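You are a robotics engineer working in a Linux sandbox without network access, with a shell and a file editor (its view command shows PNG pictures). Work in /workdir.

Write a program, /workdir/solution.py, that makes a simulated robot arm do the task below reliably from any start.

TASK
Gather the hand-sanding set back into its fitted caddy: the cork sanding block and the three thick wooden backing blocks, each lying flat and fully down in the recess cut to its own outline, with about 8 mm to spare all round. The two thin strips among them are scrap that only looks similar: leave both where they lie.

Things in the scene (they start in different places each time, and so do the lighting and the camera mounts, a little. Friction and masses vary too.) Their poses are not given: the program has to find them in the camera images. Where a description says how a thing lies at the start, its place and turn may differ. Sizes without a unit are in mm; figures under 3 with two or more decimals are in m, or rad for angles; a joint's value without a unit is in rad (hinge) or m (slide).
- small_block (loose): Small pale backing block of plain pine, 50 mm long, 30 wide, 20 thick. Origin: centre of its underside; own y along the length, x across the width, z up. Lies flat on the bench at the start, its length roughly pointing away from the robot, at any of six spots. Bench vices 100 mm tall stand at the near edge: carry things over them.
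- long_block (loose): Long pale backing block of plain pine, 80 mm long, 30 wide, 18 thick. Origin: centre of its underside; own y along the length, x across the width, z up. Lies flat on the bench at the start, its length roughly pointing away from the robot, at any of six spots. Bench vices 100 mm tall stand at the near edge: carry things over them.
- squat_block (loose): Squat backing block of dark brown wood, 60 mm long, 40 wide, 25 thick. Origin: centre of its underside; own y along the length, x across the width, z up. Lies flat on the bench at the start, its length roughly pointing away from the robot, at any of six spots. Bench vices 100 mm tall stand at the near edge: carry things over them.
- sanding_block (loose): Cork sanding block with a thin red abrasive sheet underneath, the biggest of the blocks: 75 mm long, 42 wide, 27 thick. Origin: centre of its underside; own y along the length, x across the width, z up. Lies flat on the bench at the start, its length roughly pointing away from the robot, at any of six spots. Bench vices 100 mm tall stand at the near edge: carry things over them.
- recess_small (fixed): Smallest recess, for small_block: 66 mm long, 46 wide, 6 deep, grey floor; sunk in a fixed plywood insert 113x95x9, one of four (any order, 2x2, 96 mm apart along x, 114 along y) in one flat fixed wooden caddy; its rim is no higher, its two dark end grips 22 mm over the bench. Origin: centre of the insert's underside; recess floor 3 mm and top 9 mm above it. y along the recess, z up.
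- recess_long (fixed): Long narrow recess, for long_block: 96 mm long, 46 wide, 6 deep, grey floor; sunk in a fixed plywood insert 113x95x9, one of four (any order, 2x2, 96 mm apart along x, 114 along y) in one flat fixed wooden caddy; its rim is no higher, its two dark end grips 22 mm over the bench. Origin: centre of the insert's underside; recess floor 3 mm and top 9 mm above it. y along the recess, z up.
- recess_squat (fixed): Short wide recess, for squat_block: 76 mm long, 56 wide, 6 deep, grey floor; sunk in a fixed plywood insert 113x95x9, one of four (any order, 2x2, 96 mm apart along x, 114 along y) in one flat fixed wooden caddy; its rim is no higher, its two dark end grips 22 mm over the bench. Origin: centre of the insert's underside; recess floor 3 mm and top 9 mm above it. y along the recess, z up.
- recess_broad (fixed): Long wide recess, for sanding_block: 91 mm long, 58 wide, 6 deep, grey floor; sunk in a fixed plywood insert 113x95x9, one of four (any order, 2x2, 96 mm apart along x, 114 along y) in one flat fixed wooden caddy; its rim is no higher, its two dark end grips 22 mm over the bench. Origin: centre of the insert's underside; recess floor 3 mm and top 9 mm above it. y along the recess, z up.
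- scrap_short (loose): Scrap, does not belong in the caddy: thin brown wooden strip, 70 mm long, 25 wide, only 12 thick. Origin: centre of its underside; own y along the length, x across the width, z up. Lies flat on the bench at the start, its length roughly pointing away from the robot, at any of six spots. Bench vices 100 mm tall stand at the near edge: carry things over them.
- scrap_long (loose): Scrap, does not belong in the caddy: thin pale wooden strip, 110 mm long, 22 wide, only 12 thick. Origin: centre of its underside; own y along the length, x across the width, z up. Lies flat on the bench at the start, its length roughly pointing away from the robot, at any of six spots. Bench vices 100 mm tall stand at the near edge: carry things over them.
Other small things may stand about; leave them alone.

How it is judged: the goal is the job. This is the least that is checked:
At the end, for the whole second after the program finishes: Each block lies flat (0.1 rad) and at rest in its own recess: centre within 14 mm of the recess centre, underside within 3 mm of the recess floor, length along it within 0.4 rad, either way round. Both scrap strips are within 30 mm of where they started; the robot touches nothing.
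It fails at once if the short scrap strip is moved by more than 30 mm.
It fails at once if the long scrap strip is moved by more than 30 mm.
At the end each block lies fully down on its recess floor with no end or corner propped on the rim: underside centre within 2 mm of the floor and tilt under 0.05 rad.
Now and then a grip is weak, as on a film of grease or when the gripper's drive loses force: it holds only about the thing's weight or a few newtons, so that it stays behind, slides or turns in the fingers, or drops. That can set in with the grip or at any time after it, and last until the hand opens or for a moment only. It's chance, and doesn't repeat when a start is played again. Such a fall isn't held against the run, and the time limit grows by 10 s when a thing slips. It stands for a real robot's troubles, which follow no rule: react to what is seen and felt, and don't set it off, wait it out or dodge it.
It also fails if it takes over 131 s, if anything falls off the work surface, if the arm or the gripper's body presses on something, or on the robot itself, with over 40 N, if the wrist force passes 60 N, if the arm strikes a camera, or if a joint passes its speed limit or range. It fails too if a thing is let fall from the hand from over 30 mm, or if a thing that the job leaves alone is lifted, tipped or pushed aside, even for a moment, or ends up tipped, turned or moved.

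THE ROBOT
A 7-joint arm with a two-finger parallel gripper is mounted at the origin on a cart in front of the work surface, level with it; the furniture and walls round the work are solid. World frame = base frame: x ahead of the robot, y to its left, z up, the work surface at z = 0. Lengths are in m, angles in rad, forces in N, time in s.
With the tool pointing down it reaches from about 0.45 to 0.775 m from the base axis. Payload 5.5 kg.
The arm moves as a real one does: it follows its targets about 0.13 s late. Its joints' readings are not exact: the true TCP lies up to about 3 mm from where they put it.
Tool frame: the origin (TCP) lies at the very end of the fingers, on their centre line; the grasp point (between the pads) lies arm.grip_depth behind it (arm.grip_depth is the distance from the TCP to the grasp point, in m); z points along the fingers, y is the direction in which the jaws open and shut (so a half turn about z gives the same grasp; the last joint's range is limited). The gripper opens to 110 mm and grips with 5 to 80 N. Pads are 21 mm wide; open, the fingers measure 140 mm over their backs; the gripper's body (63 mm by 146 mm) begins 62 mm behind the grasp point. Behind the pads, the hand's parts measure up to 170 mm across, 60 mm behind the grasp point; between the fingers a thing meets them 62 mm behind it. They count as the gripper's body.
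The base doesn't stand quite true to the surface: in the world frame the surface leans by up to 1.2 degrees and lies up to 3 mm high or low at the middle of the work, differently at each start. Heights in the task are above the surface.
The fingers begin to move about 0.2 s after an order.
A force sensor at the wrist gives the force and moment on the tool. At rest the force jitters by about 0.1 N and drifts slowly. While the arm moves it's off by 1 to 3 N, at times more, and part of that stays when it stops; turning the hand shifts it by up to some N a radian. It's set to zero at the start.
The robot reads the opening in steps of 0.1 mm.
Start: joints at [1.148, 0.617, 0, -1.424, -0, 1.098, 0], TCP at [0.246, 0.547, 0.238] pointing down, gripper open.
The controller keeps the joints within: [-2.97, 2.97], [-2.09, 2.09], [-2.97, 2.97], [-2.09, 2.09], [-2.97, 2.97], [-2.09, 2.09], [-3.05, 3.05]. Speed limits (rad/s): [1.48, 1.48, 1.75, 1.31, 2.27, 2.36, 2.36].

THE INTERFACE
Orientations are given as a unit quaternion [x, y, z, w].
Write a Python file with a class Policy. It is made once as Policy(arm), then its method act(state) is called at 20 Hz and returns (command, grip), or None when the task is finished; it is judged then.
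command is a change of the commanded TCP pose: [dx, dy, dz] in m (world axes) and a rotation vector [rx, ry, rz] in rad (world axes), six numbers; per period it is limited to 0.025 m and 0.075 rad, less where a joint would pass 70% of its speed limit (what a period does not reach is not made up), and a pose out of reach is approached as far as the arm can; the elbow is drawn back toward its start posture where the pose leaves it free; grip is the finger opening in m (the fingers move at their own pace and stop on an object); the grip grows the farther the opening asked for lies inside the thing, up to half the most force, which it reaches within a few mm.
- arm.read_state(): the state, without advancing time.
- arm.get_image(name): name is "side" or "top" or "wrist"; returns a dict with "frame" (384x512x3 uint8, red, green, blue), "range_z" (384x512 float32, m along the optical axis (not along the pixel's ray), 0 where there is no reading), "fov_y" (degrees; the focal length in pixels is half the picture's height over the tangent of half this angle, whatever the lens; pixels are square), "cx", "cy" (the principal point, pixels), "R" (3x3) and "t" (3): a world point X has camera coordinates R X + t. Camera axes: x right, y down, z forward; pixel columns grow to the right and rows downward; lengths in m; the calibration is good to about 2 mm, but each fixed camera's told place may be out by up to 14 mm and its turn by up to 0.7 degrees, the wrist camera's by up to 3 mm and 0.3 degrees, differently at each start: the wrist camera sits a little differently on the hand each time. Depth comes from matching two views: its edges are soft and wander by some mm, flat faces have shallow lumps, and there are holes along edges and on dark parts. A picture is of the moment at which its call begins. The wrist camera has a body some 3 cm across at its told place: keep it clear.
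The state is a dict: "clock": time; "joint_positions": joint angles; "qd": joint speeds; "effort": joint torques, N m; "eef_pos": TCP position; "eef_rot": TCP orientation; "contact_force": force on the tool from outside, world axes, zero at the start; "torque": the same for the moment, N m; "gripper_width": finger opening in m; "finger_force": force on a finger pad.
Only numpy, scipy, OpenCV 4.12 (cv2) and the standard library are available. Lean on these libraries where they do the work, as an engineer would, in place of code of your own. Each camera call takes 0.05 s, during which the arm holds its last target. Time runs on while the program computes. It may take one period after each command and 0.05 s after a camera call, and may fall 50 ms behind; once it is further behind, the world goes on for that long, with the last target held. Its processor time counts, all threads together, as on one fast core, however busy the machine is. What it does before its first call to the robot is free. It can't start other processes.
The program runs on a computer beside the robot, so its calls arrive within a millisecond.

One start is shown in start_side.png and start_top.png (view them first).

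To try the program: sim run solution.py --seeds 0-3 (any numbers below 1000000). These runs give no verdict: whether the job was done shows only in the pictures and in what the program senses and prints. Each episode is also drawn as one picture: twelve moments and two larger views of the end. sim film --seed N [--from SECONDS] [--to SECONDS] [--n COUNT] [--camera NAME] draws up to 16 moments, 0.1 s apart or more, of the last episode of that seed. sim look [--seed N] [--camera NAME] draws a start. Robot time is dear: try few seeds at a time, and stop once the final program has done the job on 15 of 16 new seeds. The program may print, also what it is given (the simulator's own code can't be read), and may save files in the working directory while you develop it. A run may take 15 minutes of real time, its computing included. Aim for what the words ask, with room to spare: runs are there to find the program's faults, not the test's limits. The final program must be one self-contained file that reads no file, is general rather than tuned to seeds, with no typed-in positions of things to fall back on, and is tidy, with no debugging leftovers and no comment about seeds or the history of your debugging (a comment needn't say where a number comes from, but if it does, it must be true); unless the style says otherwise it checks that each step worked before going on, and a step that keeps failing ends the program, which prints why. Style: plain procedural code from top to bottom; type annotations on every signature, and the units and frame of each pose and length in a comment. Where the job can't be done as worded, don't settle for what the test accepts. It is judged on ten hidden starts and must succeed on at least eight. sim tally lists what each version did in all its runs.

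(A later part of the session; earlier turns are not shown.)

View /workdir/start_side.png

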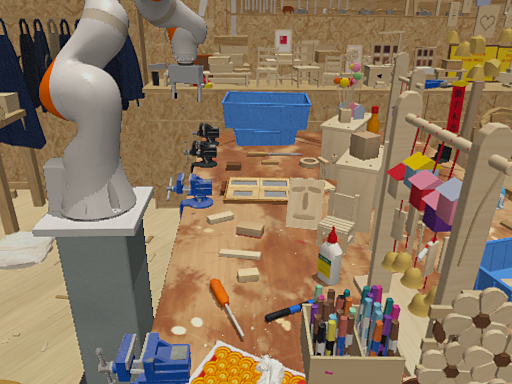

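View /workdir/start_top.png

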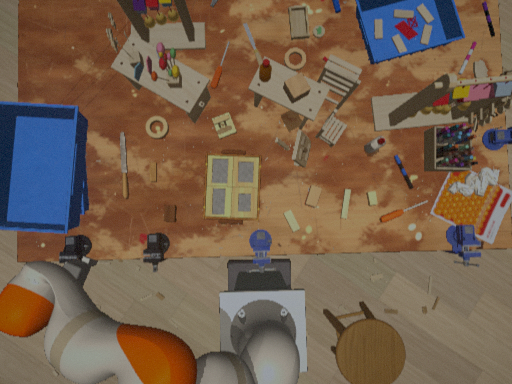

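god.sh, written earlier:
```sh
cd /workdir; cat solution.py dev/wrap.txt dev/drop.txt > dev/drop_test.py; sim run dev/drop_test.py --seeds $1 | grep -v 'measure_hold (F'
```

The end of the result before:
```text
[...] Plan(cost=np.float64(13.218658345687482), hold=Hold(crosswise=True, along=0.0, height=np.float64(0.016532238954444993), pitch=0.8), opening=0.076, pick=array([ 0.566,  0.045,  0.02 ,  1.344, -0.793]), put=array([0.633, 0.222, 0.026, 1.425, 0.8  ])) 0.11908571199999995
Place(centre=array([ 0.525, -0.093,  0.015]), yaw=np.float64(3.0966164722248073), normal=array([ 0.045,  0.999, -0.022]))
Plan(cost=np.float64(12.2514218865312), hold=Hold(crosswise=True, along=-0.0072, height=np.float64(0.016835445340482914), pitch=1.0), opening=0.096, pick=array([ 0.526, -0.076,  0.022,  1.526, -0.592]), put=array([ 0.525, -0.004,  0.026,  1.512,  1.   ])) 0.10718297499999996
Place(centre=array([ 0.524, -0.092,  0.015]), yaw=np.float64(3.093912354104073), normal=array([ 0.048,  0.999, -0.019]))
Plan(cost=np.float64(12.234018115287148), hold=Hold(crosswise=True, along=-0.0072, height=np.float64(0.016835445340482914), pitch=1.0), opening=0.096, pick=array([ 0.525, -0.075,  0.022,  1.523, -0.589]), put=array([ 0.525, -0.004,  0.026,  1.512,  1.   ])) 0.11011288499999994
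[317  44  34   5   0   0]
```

```bash
cd /workdir; bash dev/god.sh 12,25
```

```text
seed 12: ran (89.09 s, 0.89 s of it while the program computed)
  peaks (forces smoothed over 0.04 s; joint_speed as a share of its limit): {'wrist_N': 18.53, 'joint_speed': 0.57}
  printed:
        18.1 measure_block ('long_block', array([ 0.5304, -0.3839,  0.0009]), 0.04, array([0.0016, 0.0073]))
        18.1 plan_move ('long_block', 0.4, (False, array([0.   , 0.008, 0.   ])), 0.046, 0.04, -0.15)
        touch rel put mm 0.2 peak 12.7
        29.9 measure_block ('long_block', 'in recess mm', array([0.1, 0.1, 0. ]), 'yaw', -0.008, 'tilt', array([0.0011, 0.0063]))
    long_block is seated at 29.9 s
        32.1 measure_block ('small_block', array([0.5655, 0.4112, 0.0004]), 0.48, array([-0.0031,  0.0074]))
        32.1 plan_move ('small_block', 0.7, (False, array([0.   , 0.008, 0.   ])), 0.046, 0.48, -0.15)
        touch rel put mm -0.5 peak 12.4
        43.4 measure_block ('small_block', 'in recess mm', array([-0.3,  0.1, -0.7]), 'yaw', -0.007, 'tilt', array([0.0066, 0.0067]))
    small_block is seated at 43.4 s
        45.4 measure_block ('squat_block', array([ 0.4641, -0.1434,  0.0001]), 0.11, array([0.0041, 0.005 ]))
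        45.4 plan_move ('squat_block', 2.3, (False, array([0.    , 0.0111, 0.2   ])), 0.056, 0.11, -0.15)
        DROP 50.51 [0.5401 0.0216 0.0596]
        WEAK 50.76 [0.5686 0.0832 0.0594]
    squat_block did not get to its recess
        54.7 measure_block ('squat_block', array([0.5788, 0.0884, 0.0158]), -0.06, array([0.0065, 0.0063]))
        55.6 measure_block ('squat_block', array([0.5752, 0.088 , 0.0157]), -0.04, array([0.005 , 0.0016]))
        55.6 plan_move ('squat_block', 5.4, (True, array([0.   , 0.009, 0.   ])), 0.076, 1.53, 1.42)
        62.3 measure_hold (True, array([0.    , 0.009 , 0.0104]))
        63.4 measure_hold (True, array([0.0001, 0.0089, 0.009 ]))
        64.0 measure_hold (True, array([0.0002, 0.009 , 0.0095]))
        touch rel put mm 0.3 peak 6.9
        70.9 measure_block ('squat_block', 'in recess mm', array([-0. ,  0.1,  0.2]), 'yaw', -0.027, 'tilt', array([0.0026, 0.0031]))
    squat_block is seated at 70.9 s
        74.1 measure_block ('sanding_block', array([ 0.4998, -0.2449,  0.0013]), 0.9, array([-0.0018,  0.0059]))
        74.1 plan_move ('sanding_block', 0.9, (False, array([0.   , 0.011, 0.   ])), 0.058, 0.9, -0.15)
        touch rel put mm 0.2 peak 21.5
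        86.6 measure_block ('sanding_block', 'in recess mm', array([0.8, 0.3, 0.1]), 'yaw', 0.004, 'tilt', array([0.0019, 0.0026]))
    sanding_block is seated at 86.6 s
        87.7 measure_block ('small_block', 'in recess mm', array([-0.6,  0.5, -0.5]), 'yaw', -0.035, 'tilt', array([-0.0072, -0.008 ]))
        87.7 measure_block ('long_block', 'in recess mm', array([-1.1,  0.1, -0.4]), 'yaw', 0.0, 'tilt', array([0.0023, 0.0149]))
        87.7 measure_block ('squat_block', 'in recess mm', array([-1.3, -0.6, -0.4]), 'yaw', -0.026, 'tilt', array([0.0034, 0.0052]))
        87.7 measure_block ('sanding_block', 'in recess mm', array([-0.3,  1.3,  0.2]), 'yaw', 0.032, 'tilt', array([-0.0019,  0.0022]))
    done: all four blocks are seated
    rec 1170 bias [-0.0014  0.0007  0.    ]
seed 25: ran (93.22 s, 0.72 s of it while the program computed)
  peaks (forces smoothed over 0.04 s; joint_speed as a share of its limit): {'wrist_N': 12.67, 'joint_speed': 0.7}
  printed:
        16.4 measure_block ('sanding_block', array([ 0.5406, -0.2937,  0.0013]), 0.23, array([-0.0009, -0.0003]))
        16.4 plan_move ('sanding_block', 0.2, (False, array([0.   , 0.011, 0.   ])), 0.058, 0.23, -0.06)
        touch rel put mm 0.5 peak 9.0
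        27.5 measure_block ('sanding_block', 'in recess mm', array([1. , 0.2, 0.4]), 'yaw', 0.015, 'tilt', array([ 0.0018, -0.0006]))
    sanding_block is seated at 27.5 s
        31.3 measure_block ('long_block', array([ 0.5325, -0.4709,  0.0009]), -0.6, array([-0.0009,  0.0036]))
        31.3 plan_move ('long_block', 0.5, (False, array([0.   , 0.008, 0.   ])), 0.046, -0.6, -0.06)
        DROP 36.42 [ 0.5286 -0.1256  0.0523]
        WEAK 36.67 [ 0.5277 -0.0683  0.052 ]
    long_block did not get to its recess
        39.0 measure_block ('long_block', array([ 0.5241, -0.0921,  0.0149]), -0.05, array([0.0503, 0.9987]))
        39.9 measure_block ('long_block', array([ 0.5243, -0.0926,  0.0151]), -0.08, array([0.0763, 0.997 ]))
        39.9 plan_move ('long_block', 12.2, (True, array([-0.0072,  0.0168,  1.    ])), 0.096, 1.49, 1.51)
        47.8 measure_hold (True, array([-0.0053,  0.0171,  0.9819]))
        52.2 measure_hold (True, array([-0.0052,  0.0172,  0.9822]))
        53.5 measure_hold (True, array([-0.0052,  0.0172,  0.9814]))
        touch rel put mm -1.4 peak 7.3
        63.8 measure_block ('long_block', 'in recess mm', array([ 1. ,  2.7, -0.6]), 'yaw', 0.011, 'tilt', array([-0.0018,  0.0034]))
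    long_block is seated at 63.8 s
        65.0 measure_block ('squat_block', array([ 0.5153, -0.1481,  0.0001]), 0.7, array([ 0.0015, -0.0021]))
        65.0 plan_move ('squat_block', 0.6, (False, array([0.   , 0.009, 0.   ])), 0.056, 0.7, -0.06)
        touch rel put mm -0.8 peak 15.8
        78.1 measure_block ('squat_block', 'in recess mm', array([ 0.2,  0.2, -0.7]), 'yaw', 0.009, 'tilt', array([ 0.0018, -0.0017]))
    squat_block is seated at 78.1 s
        79.1 measure_block ('small_block', array([ 0.5386,  0.2608, -0.0002]), 0.08, array([-0.0062,  0.0143]))
        79.1 plan_move ('small_block', 1.5, (False, array([-0.006,  0.008,  0.   ])), 0.046, 0.08, -0.06)
        touch rel put mm -0.4 peak 13.2
        90.8 measure_block ('small_block', 'in recess mm', array([-0.1,  0.4, -0.2]), 'yaw', 0.014, 'tilt', array([0.0001, 0.005 ]))
    small_block is seated at 90.8 s
        91.8 measure_block ('small_block', 'in recess mm', array([-1.4,  1.4, -0.4]), 'yaw', 0.042, 'tilt', array([-0.0004, -0.0037]))
        91.8 measure_block ('long_block', 'in recess mm', array([ 0.5,  3.3, -0.6]), 'yaw', 0.006, 'tilt', array([-0.0034, -0.0056]))
        91.8 measure_block ('squat_block', 'in recess mm', array([-0.4,  0.3, -0.4]), 'yaw', 0.004, 'tilt', array([ 0.0097, -0.0009]))
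        91.8 measure_block ('sanding_block', 'in recess mm', array([-0.2, -0. ,  0.4]), 'yaw', 0.008, 'tilt', array([-0.0004, -0.0006]))
    done: all four blocks are seated
    rec 1025 bias [0.001  0.0024 0.    ]
seed 12 drawn, picture: /workdir/pics/film_15_12.png
seed 25 drawn, picture: /workdir/pics/film_15_25.png
2 run
```

```bash
cd /workdir; sim film --seed 25 --from 44 --to 60 --n 12 --camera side; cat solution.py; awk 'length>120' solution.py
```

View /workdir/pics/film_15_25.png

```text
picture: /workdir/pics/part_0_25.png
"""Put the four sanding blocks back into their recesses, leaving everything else alone.

The wrist camera surveys the bench into a height map, which gives the blocks, the recesses
and the obstacles. Each block is then measured from close by, gripped where the hand has
room, measured again in the fingers, lowered until it touches, released and inspected.

Units are m, rad, N and s throughout. Frames:
  world  the robot's base frame.
  bench  the world frame, levelled so that z is the height above the work surface.
  tool   origin at the TCP, z along the fingers, y along the jaws; the camera is on the -x side.
A hand pose is [x, y, z, yaw, pitch] of the TCP in the bench frame. Yaw is the heading of the
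tool's -x axis; pitch is zero with the fingers straight down, positive with them toward the heading.
"""
from collections.abc import Generator
from dataclasses import dataclass
from itertools import product
from typing import Any, NamedTuple

import cv2
import numpy as np
from scipy import ndimage
from scipy.optimize import linear_sum_assignment
from scipy.spatial.transform import Rotation

Array = np.ndarray
UP = np.array([0.0, 0.0, 1.0])
Steps = Generator[tuple[Array, float], None, Any]  # yields one (command, grip) per period

# ---- The set (m) ----
SIZES = {  # length, width, thickness
    "small_block": (0.050, 0.030, 0.020),
    "long_block": (0.080, 0.030, 0.018),
    "squat_block": (0.060, 0.040, 0.025),
    "sanding_block": (0.075, 0.042, 0.027),
}
SPARE = 0.008  # between a block and the wall of its recess, all round
RECESS_DEPTH = 0.006
FLOOR_HEIGHT = 0.009  # recess floor above the bench
INSERT_PITCH = np.array([0.114, 0.096])  # between recess centres, along and across them

# ---- The robot (m, rad, s) ----
PERIOD = 0.05
FINGER_WIDTH = 0.021
FINGER_THICKNESS = 0.015
PALM_DEPTH = 0.0725  # from the TCP back to the finger carriers and the body
CAMERA_CENTRE = (-0.085, 0.009, -0.139)  # tool frame
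SHOULDER = np.array([0.0, 0.0, 0.36])  # world frame
WRIST_LENGTH = 0.284  # from the TCP back to the wrist centre
WRIST_REACH = (0.425, 0.80)  # usable distances from the shoulder to the wrist centre
MAX_TWIST = 2.8  # between the hand's yaw and the arm's heading
MAX_PITCH = 1.1

# ---- Height maps (m, bench frame): rows along x, columns along y ----
CELL = 0.002
MAP_ORIGIN = np.array([0.15, -0.75])
MAP_SHAPE = (425, 750)

# ---- Viewpoints: hand poses that show the reachable bench and what stands round it ----
SURVEY_POSES = (
    (0.47, 0.36, 0.32, 0.0, 0.0), (0.61, 0.30, 0.33, 0.0, 0.5),
    (0.61, 0.00, 0.33, 0.0, 0.5), (0.61, -0.30, 0.33, 0.0, 0.5),
    (0.47, -0.33, 0.32, 0.0, 0.0), (0.48, 0.00, 0.32, 0.0, 0.0),
)
CLOSE_LOOK, CADDY_LOOK, WIDE_LOOK = 0.12, 0.22, 0.30  # TCP heights above the bench, m

# ---- Motion and grip ----
TRAVEL_SPEED, CARRY_SPEED, VERTICAL_SPEED, TOUCH_SPEED = 0.35, 0.20, 0.20, 0.004  # peak, m/s
TURN_SPEEDS = np.array([1.3, 0.8])  # peak, in yaw and in pitch, rad/s
TOUCH_FORCE, BUMP_FORCE = 3.0, 12.0  # change in wrist force that stops a move, N
TRAVEL_ROOM = 0.016  # kept from everything while travelling, m
GRIP_ROOMS = (0.016, 0.010, 0.006, 0.004)  # grades of room round the hand at a grip, m
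GRIP_ROOM_COSTS = (0.0, 1.0, 4.0, 8.0)
HOVER = 0.030  # height of the last straight descent, m
SQUEEZE = 0.010  # how far inside the block the jaws are ordered, m
ATTEMPTS = 5  # per block


class StepFailed(Exception):
    """A step cannot be done; the message says why."""


class Patch(NamedTuple):
    """A level rectangle in a height map."""
    centre: Array  # x, y, z in the bench frame, m
    yaw: float  # heading of its length in the bench frame, rad
    size: Array  # length, width, m


class Place(NamedTuple):
    """Where a block lies, or is to lie."""
    centre: Array  # x, y, z of the underside's centre in the bench frame, m
    yaw: float  # heading of its length in the bench frame, rad
    normal: Array = UP  # of its broad top face, bench frame; level if it has rolled onto its side


class Hold(NamedTuple):
    """The hand's pose relative to a level block."""
    crosswise: bool  # the jaws close on the block's ends instead of its sides
    along: float  # TCP ahead of the block's centre, along the hand's heading, m
    height: float  # TCP above the block's underside, m
    pitch: float  # rad


class Plan(NamedTuple):
    """How to move one block."""
    cost: float
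    hold: Hold
    opening: float  # of the jaws before the grip and after the release, m
    pick: Array  # hand pose
    put: Array  # hand pose


@dataclass
class Robot:
    """The arm and what has been ordered of it."""
    arm: Any
    state: dict[str, Any]
    pose: Array  # ordered hand pose
    sent: Array  # the controller's target, 4x4 tool to world
    opening: float  # ordered jaw opening, m
    bench: Array  # 4x4 bench to world
    camera_bias: Array  # error of the wrist camera's told place in the tool frame, m
    held_width: float = 0.0  # of the block in the jaws, m; zero with none


@dataclass
class Scene:
    """What is known of the bench."""
    ground: Array  # height map of everything but the four blocks
    blocks: dict[str, Place]
    recesses: dict[str, Place]  # by the name of their block


# ---------------------------------------------------------------- geometry

def transform(matrix: Array, points: Array) -> Array:
    """Apply a 4x4 transform to points (m)."""
    return points @ matrix[:3, :3].T + matrix[:3, 3]


def rigid(rotation: Rotation, position: Array) -> Array:
    """The 4x4 transform of a rotation and a position (m)."""
    matrix = np.eye(4)
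    matrix[:3, :3], matrix[:3, 3] = rotation.as_matrix(), position
    return matrix


def hand_rotation(poses: Array) -> Rotation:
    """Tool-to-bench rotation of one or many hand poses."""
    return Rotation.from_euler("ZY", np.stack([poses[..., 3], np.pi - poses[..., 4]], axis=-1))


def heading(yaw: float) -> Array:
    """The level unit vector of a yaw (rad)."""
    return np.array([np.cos(yaw), np.sin(yaw), 0.0])


def bearing(vector: Array) -> float:
    """The yaw (rad) of a vector."""
    return np.arctan2(vector[1], vector[0])


def wrap(angle: float, period: float) -> float:
    """The angle (rad) brought to within half a period of zero."""
    return (angle + period / 2) % period - period / 2


def outline(centre: Array, yaw: float, length: float, width: float) -> Array:
    """The x, y corners (m, in the frame of the centre) of a level rectangle."""
    signs = np.array([[1, 1], [1, -1], [-1, -1], [-1, 1]])
    axes = np.array([heading(yaw) * length, heading(yaw + np.pi / 2) * width]) / 2
    return centre[:2] + signs @ axes[:, :2]


def grid(xs: tuple[float, float], ys: tuple[float, float], zs: tuple[float, float]) -> Array:
    """Points at most 6 mm apart that fill a box, given by its limits (m)."""
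    axes = [np.linspace(low, high, int(np.ceil(abs(high - low) / 0.006)) + 1) for low, high in (xs, ys, zs)]
    return np.stack(np.meshgrid(*axes), axis=-1).reshape(-1, 3)


def fit_plane(points: Array, up: Array, max_tilt: float) -> tuple[Array, Array, Array] | None:
    """The best-supported plane within max_tilt (rad) of up: a point on it (m), its normal, its inliers."""
    if len(points) < 100:
        return None
    rng = np.random.default_rng(0)
    a, b, c = points[rng.integers(len(points), size=(3, 200))]
    normals = np.cross(b - a, c - a)
    normals /= np.linalg.norm(normals, axis=1, keepdims=True) + 1e-12
    sample = points[::len(points) // 1500 + 1]
    support = (np.abs(sample @ normals.T - np.sum(a * normals, axis=1)) < 0.0012).sum(axis=0)
    support[np.abs(normals @ up) < np.cos(max_tilt)] = 0
    best = support.argmax()
    if support[best] < 50:
        return None
    centre, normal = a[best], normals[best]
    for _ in range(4):
        inliers = np.abs((points - centre) @ normal) < 0.002
        centre = points[inliers].mean(axis=0)
        normal = np.linalg.eigh(np.cov(points[inliers].T))[1][:, 0]
    return centre, normal * np.sign(normal @ up), inliers


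def fit_rectangle(points: Array) -> tuple[Array, Array, Array]:
    """Centre (m), unit length axis and [length, width] (m) of points that fill a flat rectangle."""
    mean = points.mean(axis=0)
    plane = np.linalg.eigh(np.cov(points.T))[1].T[[2, 1]]
    turn = wrap(np.radians(cv2.minAreaRect(((points - mean) @ plane.T * 1000).astype(np.float32))[2]), np.pi / 2)
    axes = np.array([heading(turn), heading(turn + np.pi / 2)])[:, :2] @ plane
    low, high = np.percentile((points - mean) @ axes.T, [3, 97], axis=0)
    return mean + (low + high) / 2 @ axes, axes[0], (high - low) / 0.94


# ---------------------------------------------------------------- height maps

def cells(points: Array) -> tuple[Array, Array]:
    """Map rows and columns under bench-frame points (m); points off the map go to its border."""
    index = np.rint((points[..., :2] - MAP_ORIGIN) / CELL).astype(int)
    return index[..., 0].clip(0, MAP_SHAPE[0] - 1), index[..., 1].clip(0, MAP_SHAPE[1] - 1)


def footprint(corners: Array) -> Array:
    """Map mask of a convex outline (m, bench frame)."""
    rows, columns = cells(corners)
    mask = np.zeros(MAP_SHAPE, np.uint8)
    return cv2.fillConvexPoly(mask, np.stack([columns, rows], axis=1).astype(np.int32), 1) > 0


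def surface_map(points: Array) -> Array:
    """Mean height of bench-frame points (m) in each cell, with pinholes filled."""
    total, count = np.zeros(MAP_SHAPE), np.zeros(MAP_SHAPE)
    index = cells(points)
    np.add.at(total, index, points[:, 2])
    np.add.at(count, index, 1.0)
    nearby = cv2.blur(total, (3, 3)) / np.maximum(cv2.blur(count, (3, 3)), 0.01)
    return np.where(count > 0, total / np.maximum(count, 1), nearby)


def summit_map(points: Array) -> Array:
    """Greatest height of bench-frame points (m) in each cell; what a tall thing hides counts as part of it."""
    heights = np.full(MAP_SHAPE, -1.0)
    np.maximum.at(heights, cells(points), points[:, 2])
    hidden = ndimage.binary_opening(heights == -1.0, np.ones((3, 3)))
    nearby = widen(heights.astype(np.float32), 0.02)
    return np.where(hidden & (nearby > 0.05), nearby, heights).clip(min=0.0).astype(np.float32)


def widen(heights: Array, margin: float) -> Array:
    """The height map with everything grown sideways by the margin (m)."""
    size = 2 * round(margin / CELL) + 1
    return cv2.dilate(heights, cv2.getStructuringElement(cv2.MORPH_ELLIPSE, (size, size)))


def obstacles(scene: Scene, without: str = "") -> Array:
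    """Height map of the ground and of every block but the one named."""
    heights = scene.ground.copy()
    for name, block in scene.blocks.items():
        if name != without:
            length, width, thickness = SIZES[name]
            mask = footprint(outline(block.centre + block.normal * thickness / 2, block.yaw, length, width))
            top = block.centre[2] + block.normal[2] * thickness + np.linalg.norm(block.normal[:2]) * length / 2
            heights[mask] = np.maximum(heights[mask], top)
    return heights


def level_patches(surface: Array, low: float, high: float) -> list[Patch]:
    """The solid rectangles of a surface map whose height lies between low and high (m)."""
    band = ndimage.binary_opening(ndimage.median_filter((surface > low) & (surface < high), 3), np.ones((5, 5)))
    patches = []
    for rows, columns in ndimage.value_indices(ndimage.label(band)[0], ignore_value=0).values():
        points = np.column_stack([MAP_ORIGIN + CELL * np.column_stack([rows, columns]), surface[rows, columns]])
        centre, axis, size = fit_rectangle(points)
        if len(points) * CELL ** 2 > 0.8 * size.prod():
            patches.append(Patch(centre, bearing(axis), size))
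    return patches


# ---------------------------------------------------------------- seeing

def measured_tool(robot: Robot) -> Array:
    """The tool-to-world transform that the joints read."""
    return rigid(Rotation.from_quat(robot.state["eef_rot"]), robot.state["eef_pos"])


def tool_cloud(robot: Robot) -> tuple[Array, Array]:
    """The wrist picture as tool-frame points (m), one per pixel, and the mask of the trustworthy ones."""
    image = robot.arm.get_image("wrist")
    depth = cv2.medianBlur(image["range_z"], 3)
    focal = depth.shape[0] / 2 / np.tan(np.radians(image["fov_y"]) / 2)
    # Soft depth edges smear along the line of sight: drop pixels where the depth runs that steeply.
    slope = np.hypot(*np.gradient(depth))
    valid = (depth > 0) & (slope < 3.5 * depth / focal)
    rows, columns = np.indices(depth.shape)
    rays = np.stack([(columns - image["cx"]) / focal, (rows - image["cy"]) / focal, np.ones(depth.shape)], axis=-1)
    camera_to_tool = np.linalg.inv(rigid(Rotation.from_matrix(image["R"]), image["t"]) @ measured_tool(robot))
    return transform(camera_to_tool, rays * depth[..., None]) - robot.camera_bias, valid


def bench_cloud(robot: Robot) -> tuple[Array, Array]:
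    """The wrist picture as bench-frame points (m), one per pixel, and the mask of those on or over the bench."""
    points, valid = tool_cloud(robot)
    on_hand = (points[..., 2] < 0.025) & (points[..., 0] > -0.035)
    points = transform(np.linalg.inv(robot.bench) @ measured_tool(robot), points)
    return points, valid & ~on_hand & (points[..., 2] > -0.03)


def measure_camera_bias(robot: Robot) -> Array:
    """How far the camera sees the open fingers from where they are (m, tool frame, x and y only)."""
    points, valid = tool_cloud(robot)
    x, y, _ = points[valid & (np.abs(points[..., 2] + 0.044) < 0.008)].T
    outside = np.abs(y) - robot.state["gripper_width"] / 2
    fronts = (outside > 0.006) & (outside < 0.012) & (x < 0)
    insides = (np.abs(outside) < 0.008) & (np.abs(x + 0.002) < 0.004)
    left, right = insides & (y > 0), insides & (y < 0)
    if min(fronts.sum(), left.sum(), right.sum()) < 20:
        return np.zeros(3)
    return np.array([np.median(x[fronts]) + FINGER_WIDTH / 2, (np.median(y[left]) + np.median(y[right])) / 2, 0.0])


def fit_bench(points: Array) -> Array:
    """The bench-to-world transform, from world-frame points (m) of the survey."""
    plane = fit_plane(points[np.abs(points[:, 2]) < 0.02][::20], UP, 0.05)
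    if plane is None:
        raise StepFailed("the work surface was not seen")
    centre, normal, _ = plane
    lean = Rotation.align_vectors(normal, UP)[0]
    return rigid(lean, centre - lean.apply([centre[0], centre[1], 0.0]))


def pick_out_blocks(surface: Array) -> dict[str, Place]:
    """Each block's place in the survey's surface map, told by its length, width and thickness."""
    blocks = {}
    for name, size in SIZES.items():
        patches = level_patches(surface, size[2] - 0.004, size[2] + 0.004)
        misfits = [np.abs(patch.size - size[:2]).sum() + 2 * abs(patch.centre[2] - size[2]) for patch in patches]
        if min(misfits, default=np.inf) > 0.018:
            raise StepFailed(f"{name} was not found on the bench")
        patch = patches[np.argmin(misfits)]
< truncated lines 339-512 >
...yaws])
        puts = np.array([[holding_pose(recess, yaw, hold) for hold in holds] for yaw in put_yaws])
        pick_costs, put_costs = (crowding(grown, span, opening, poses.reshape(-1, 5)).reshape(2, -1)
                                 for poses in (picks, puts))
        # Jaws that close on sloping faces can wedge the block askew.
        askew = abs(block.normal @ heading(pick_yaws[0] + np.pi / 2))
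        for i, j, (k, hold) in product((0, 1), (0, 1), enumerate(holds)):
            turning = np.abs(np.diff([look_yaws[0], pick_yaws[i], put_yaws[j], look_yaws[1]])).sum()
            cost = (pick_costs[i, k] + put_costs[j, k] + 0.7 * turning + 1.0 * crosswise + 1.5 * (gap < 0.008)
                    + 150 * abs(hold.along) + 5 * (abs(hold.pitch) + abs(picks[i, k, 4])) + 30 * askew)
            plans.append(Plan(cost, hold, opening, picks[i, k], puts[j, k]))
    return min(plans, key=lambda plan: plan.cost)


def curve(start: Array, end: Array, bend: Array, shares: Array) -> Array:
    """Hand poses at shares (0 to 1) of the way from start to end, bowed at half way by bend (m, bench frame)."""
    shares = shares[:, None]
    return start + shares * (end - start) + 4 * shares * (1 - shares) * np.append(bend, [0.0, 0.0])


def plan_route(heights: Array, points: Array, start: Array, end: Array) -> tuple[Array, float]:
    """The bend (m, bench frame) and TCP height (m) of a short, low way that clears the height map."""
    grown = widen(heights, TRAVEL_ROOM)
    step = end - start
    distance = np.linalg.norm(step[:2])
    shares = np.linspace(0, 1, int(max(distance, 0.12 * abs(step[3]), 0.25 * abs(step[4])) / 0.012) + 2)
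    routes = []
    for bow in (0.0, -0.12, 0.12, -0.25, 0.25):
        bend = bow * np.array([-step[1], step[0], 0.0])
        poses = curve(start, end, bend, shares)
        height = least_heights(grown, points, poses).max() + TRAVEL_ROOM
        poses[:, 2] = np.maximum(poses[:, 2], height)
        cost = max(height, min(start[2], end[2])) + 0.2 * abs(bow) * distance + np.mean(~within_reach(poses))
        routes.append((cost, bend, height))
    return min(routes, key=lambda route: route[0])[1:]


# ---------------------------------------------------------------- moving

def send(robot: Robot, pose: Array) -> Steps:
    """Order a hand pose for one period."""
    target = robot.bench @ rigid(hand_rotation(pose), pose[:3])
    turn = Rotation.from_matrix(target[:3, :3] @ robot.sent[:3, :3].T).as_rotvec()
    command = np.concatenate([target[:3, 3] - robot.sent[:3, 3], turn])
    robot.pose, robot.sent = pose, target
    yield command, robot.opening


def measured_pose(robot: Robot) -> Array:
    """The ordered hand pose, moved to the position that the joints read."""
    return np.append(transform(np.linalg.inv(robot.bench), robot.state["eef_pos"]), robot.pose[3:])


def has_dropped(robot: Robot) -> bool:
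    """Whether the jaws have closed past the block they held."""
    return robot.state["gripper_width"] < robot.held_width - 0.004


def settle(robot: Robot) -> Steps:
    """Wait for the arm to stop at its ordered pose, making up any motion the controller cut short."""
    for _ in range(3):
        for waited in range(20):
            yield from send(robot, robot.pose)
            if waited > 1 and np.abs(robot.state["qd"]).max() < 0.02:
                break
        error = np.linalg.inv(robot.sent) @ measured_tool(robot)
        if np.linalg.norm(error[:3, 3]) < 0.002 and Rotation.from_matrix(error[:3, :3]).magnitude() < 0.01:
            return
        robot.sent = measured_tool(robot)
    raise StepFailed(f"the hand does not reach {np.round(robot.pose, 3)}")


def glide(robot: Robot, end: Array, speed: float, bend: Array = np.zeros(3)) -> Steps:
    """Move smoothly to a hand pose at a peak speed (m/s). False if a bump or a drop cut it short."""
    start, force = robot.pose, robot.state["contact_force"].copy()
    distance = np.linalg.norm(end[:3] - start[:3]) + np.linalg.norm(bend)
    duration = 1.5 * max(distance / speed, abs(end[2] - start[2]) / VERTICAL_SPEED,
                         np.linalg.norm((end - start)[3:] / TURN_SPEEDS), np.sqrt(distance / 0.6))
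    times = np.linspace(0, 1, int(duration / PERIOD) + 2)[1:]
    poses = curve(start, end, bend, times ** 2 * (3 - 2 * times))
    for i, pose in enumerate(poses):
        yield from send(robot, pose)
        if np.linalg.norm(robot.state["contact_force"] - force) > BUMP_FORCE:
            print(f"bumped into something near {np.round(pose[:3], 3)}")
            for earlier in poses[max(i - 6, 0):i][::-1]:
                yield from send(robot, earlier)
            yield from settle(robot)
            return False
        if has_dropped(robot):
            yield from settle(robot)
            return False
    yield from settle(robot)
    return True


def at_height(pose: Array, height: float) -> Array:
    """The hand pose with its TCP at another height (m, bench frame)."""
    return np.array([pose[0], pose[1], height, pose[3], pose[4]])


def travel(robot: Robot, heights: Array, end: Array, load: Array = np.zeros((0, 3))) -> Steps:
    """Go over the height map to a hand pose, or as low above it as is safe, with a load (m, tool frame)."""
    opening = max(robot.opening, robot.state["gripper_width"])
    points = np.vstack([finger_points(0.0, opening), body_points(opening), load])
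    bend, height = plan_route(heights, points, robot.pose, end)
    if robot.pose[2] < height - 0.002 and not (yield from glide(robot, at_height(robot.pose, height), VERTICAL_SPEED)):
        return False
    speed = CARRY_SPEED if len(load) else TRAVEL_SPEED
    return (yield from glide(robot, at_height(end, max(end[2], height)), speed, bend))


def touch_down(robot: Robot, lowest: float) -> Steps:
    """Creep down until something is felt, but not below a TCP height (m, bench frame)."""
    force = robot.state["contact_force"][2]
    while robot.pose[2] > lowest and not has_dropped(robot):
        yield from send(robot, at_height(robot.pose, robot.pose[2] - TOUCH_SPEED * PERIOD))
        if robot.state["contact_force"][2] - force > TOUCH_FORCE:
            yield from send(robot, at_height(robot.pose, measured_pose(robot)[2] + 0.0005))
            break
    yield from settle(robot)


def set_jaws(robot: Robot, opening: float) -> Steps:
    """Order an opening (m) and wait until the fingers have stopped."""
    robot.opening = opening
    widths = []
    while len(widths) < 8 or (np.ptp(widths[-3:]) > 0.0003 and len(widths) < 50):
        yield from send(robot, robot.pose)
        widths.append(robot.state["gripper_width"])


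# ---------------------------------------------------------------- the job

def look_from_above(robot: Robot, heights: Array, place: Place, height: float) -> Steps:
    """Bring the TCP to a height (m, bench frame) over a place and return the bench cloud seen from there."""
    radius = np.linalg.norm(place.centre[:2])
    x, y = place.centre[:2] * np.clip(radius, 0.44, 0.75) / radius
    if not (yield from travel(robot, heights, np.array([x, y, height, hand_yaws(place, False)[0], 0.0]))):
        raise StepFailed("the way to a viewpoint is blocked")
    return bench_cloud(robot)


def survey(robot: Robot) -> Steps:
    """Level the bench frame and return the scene."""
    robot.camera_bias = measure_camera_bias(robot)
    views = []
    for pose in SURVEY_POSES:
        if not (yield from glide(robot, np.array(pose), TRAVEL_SPEED)):
            raise StepFailed("the way to a viewpoint is blocked")
        points, valid = bench_cloud(robot)
        views.append(points[valid])
    points = np.vstack(views)
    robot.bench = fit_bench(points)
    robot.pose = measured_pose(robot)
    points = transform(np.linalg.inv(robot.bench), points)
    surface = surface_map(points)
    blocks = pick_out_blocks(surface)

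    middle = caddy_middle(pick_out_recesses(surface))
    closer, valid = yield from look_from_above(robot, summit_map(points), middle, CADDY_LOOK)
    recesses = pick_out_recesses(surface_map(closer[valid]))
    ground = summit_map(np.vstack([points, closer[valid]]))

    # Take the blocks out of the ground, and the depth noise off the caddy's flat top.
    for name, block in blocks.items():
        ground[footprint(outline(block.centre, block.yaw, SIZES[name][0] + 0.012, SIZES[name][1] + 0.012))] = 0.0
    middle = caddy_middle(recesses)
    rim = middle.centre[2] + RECESS_DEPTH
    ground[footprint(outline(middle.centre, middle.yaw, *(2 * INSERT_PITCH + 0.016))) & (ground < rim + 0.004)] = rim
    return Scene(ground, blocks, recesses)


def locate(robot: Robot, scene: Scene, name: str) -> Steps:
    """Update the block's place from a close look, searching from higher up if it is not where expected."""
    height = CLOSE_LOOK
    for _ in range(5):
        expected = scene.blocks[name]
        points, valid = yield from look_from_above(robot, obstacles(scene), expected, height)
        found = measure_block(points, valid, scene, name)
        if found is None:
            height = CADDY_LOOK if height == CLOSE_LOOK else WIDE_LOOK
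            continue
        scene.blocks[name] = found
        if np.linalg.norm(found.centre[:2] - expected.centre[:2]) < 0.015:
            return
        height = CLOSE_LOOK
    raise StepFailed(f"{name} cannot be found lying flat or on its side")


def pick_up(robot: Robot, scene: Scene, name: str, plan: Plan) -> Steps:
    """Grip the block and lift it. Returns how it is held, or None if it did not come along."""
    _, span = held_size(name, plan.hold)
    heights = obstacles(scene, without=name)
    above = at_height(plan.pick, plan.pick[2] + HOVER)
    robot.opening = plan.opening
    if not (yield from travel(robot, obstacles(scene), above)):
        return None
    if abs(robot.state["gripper_width"] - plan.opening) > 0.002:
        yield from set_jaws(robot, plan.opening)
    # Contact is stiff, so the last 5 mm over anything are covered at a creep.
    tips_rest = least_heights(widen(heights, 0.004), finger_points(span, plan.opening), plan.pick[None])[0]
    if not (yield from glide(robot, at_height(plan.pick, max(plan.pick[2], tips_rest + 0.005)), VERTICAL_SPEED / 3)):
        return None
    yield from touch_down(robot, plan.pick[2])
    yield from set_jaws(robot, span - SQUEEZE)
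    if abs(robot.state["gripper_width"] - span) > 0.004:
        return None
    robot.held_width = span
    if not (yield from glide(robot, above, VERTICAL_SPEED)):
        return None
    return measure_hold(robot, heights, name, plan.hold) or plan.hold


def put_down(robot: Robot, scene: Scene, name: str, plan: Plan, hold: Hold) -> Steps:
    """Carry the held block over its recess and lower it until it rests. False if it did not get there."""
    recess, heights = scene.recesses[name], obstacles(scene, without=name)
    grown = [widen(heights, room) for room in GRIP_ROOMS]
    above = at_height(plan.put, plan.put[2] + HOVER)
    for _ in range(2):
        if not (yield from travel(robot, heights, above, block_points(name, hold))):
            return False
        for over_rim in (0.008, 0.002):
            hold = measure_hold(robot, heights, name, hold) or hold
            put = holding_pose(recess, plan.put[3], hold)
            tips_clear = at_height(put, max(put[2], plan.put[2]) + 0.004)
            if np.isinf(crowding(grown, robot.held_width, plan.opening, tips_clear[None])[0]):
                put = plan.put
            load = np.vstack([block_points(name, hold), finger_points(robot.held_width, robot.held_width)])
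            on_rim = least_heights(heights, load, put[None])[0]
            yield from glide(robot, at_height(put, on_rim + over_rim), VERTICAL_SPEED / 2)
        yield from touch_down(robot, put[2] - 0.003)
        if has_dropped(robot) or robot.pose[2] < max(put[2], plan.put[2]) + 0.004:
            break
        print(f"{name} met something above the recess floor")
    return True


def let_go(robot: Robot, opening: float) -> Steps:
    """Open the jaws to an opening (m) and draw the hand straight up."""
    robot.held_width = 0.0
    yield from set_jaws(robot, opening)
    yield from glide(robot, at_height(robot.pose, max(robot.pose[2], CLOSE_LOOK)), VERTICAL_SPEED)


def stow(robot: Robot, scene: Scene, name: str) -> Steps:
    """Move the block until it is seen seated in its recess."""
    yield from locate(robot, scene, name)
    for _ in range(ATTEMPTS):
        if is_seated(scene, name):
            break
        plan = plan_move(scene, name)
        if np.isinf(plan.cost):
            raise StepFailed(f"there is no room for the hand round {name}")
        hold = yield from pick_up(robot, scene, name, plan)
        if hold is None:
            print(f"{name} was not picked up")
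        elif (yield from put_down(robot, scene, name, plan, hold)):
            scene.blocks[name] = scene.recesses[name]
            robot.held_width = 0.0
        else:
            print(f"{name} did not get to its recess")
            scene.blocks[name] = Place(robot.pose[:3] * [1, 1, 0], robot.pose[3] + hold.crosswise * np.pi / 2)
        if robot.held_width and not has_dropped(robot):
            yield from touch_down(robot, plan.hold.height)
        yield from let_go(robot, plan.opening)
        yield from locate(robot, scene, name)
    if not is_seated(scene, name):
        raise StepFailed(f"{name} is not seated after {ATTEMPTS} attempts")
    print(f"{name} is seated at {robot.state['clock']:.1f} s")


def do_job(robot: Robot) -> Steps:
    """Survey the bench, stow the blocks, the least crowded first, and inspect the full caddy."""
    try:
        scene = yield from survey(robot)
        for name in sorted(SIZES, key=lambda name: plan_move(scene, name).cost):
            robot.opening = SIZES[name][1] + 2 * SPARE
            yield from stow(robot, scene, name)
        points, valid = yield from look_from_above(robot, obstacles(scene), caddy_middle(scene.recesses), CADDY_LOOK)
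        for name in SIZES:
            found = measure_block(points, valid, scene, name)
            scene.blocks[name] = found or scene.blocks[name]
            if found is None or not is_seated(scene, name):
                yield from stow(robot, scene, name)
        print("done: all four blocks are seated")
    except StepFailed as reason:
        print(f"stopped: {reason}")


class Policy:
    """Hands the job's commands to the robot, one per period."""

    def __init__(self, arm: Any) -> None:
        state = arm.read_state()
        start = rigid(Rotation.from_quat(state["eef_rot"]), state["eef_pos"])  # tool to world
        pose = np.array([*state["eef_pos"], bearing(-start[:3, 0]), 0.0])
        self.robot = Robot(arm, state, pose, start, state["gripper_width"], np.eye(4), np.zeros(3))
        self.steps = do_job(self.robot)

    def act(self, state: dict[str, Any]) -> tuple[Array, float] | None:
        self.robot.state = state
        return next(self.steps, None)
```

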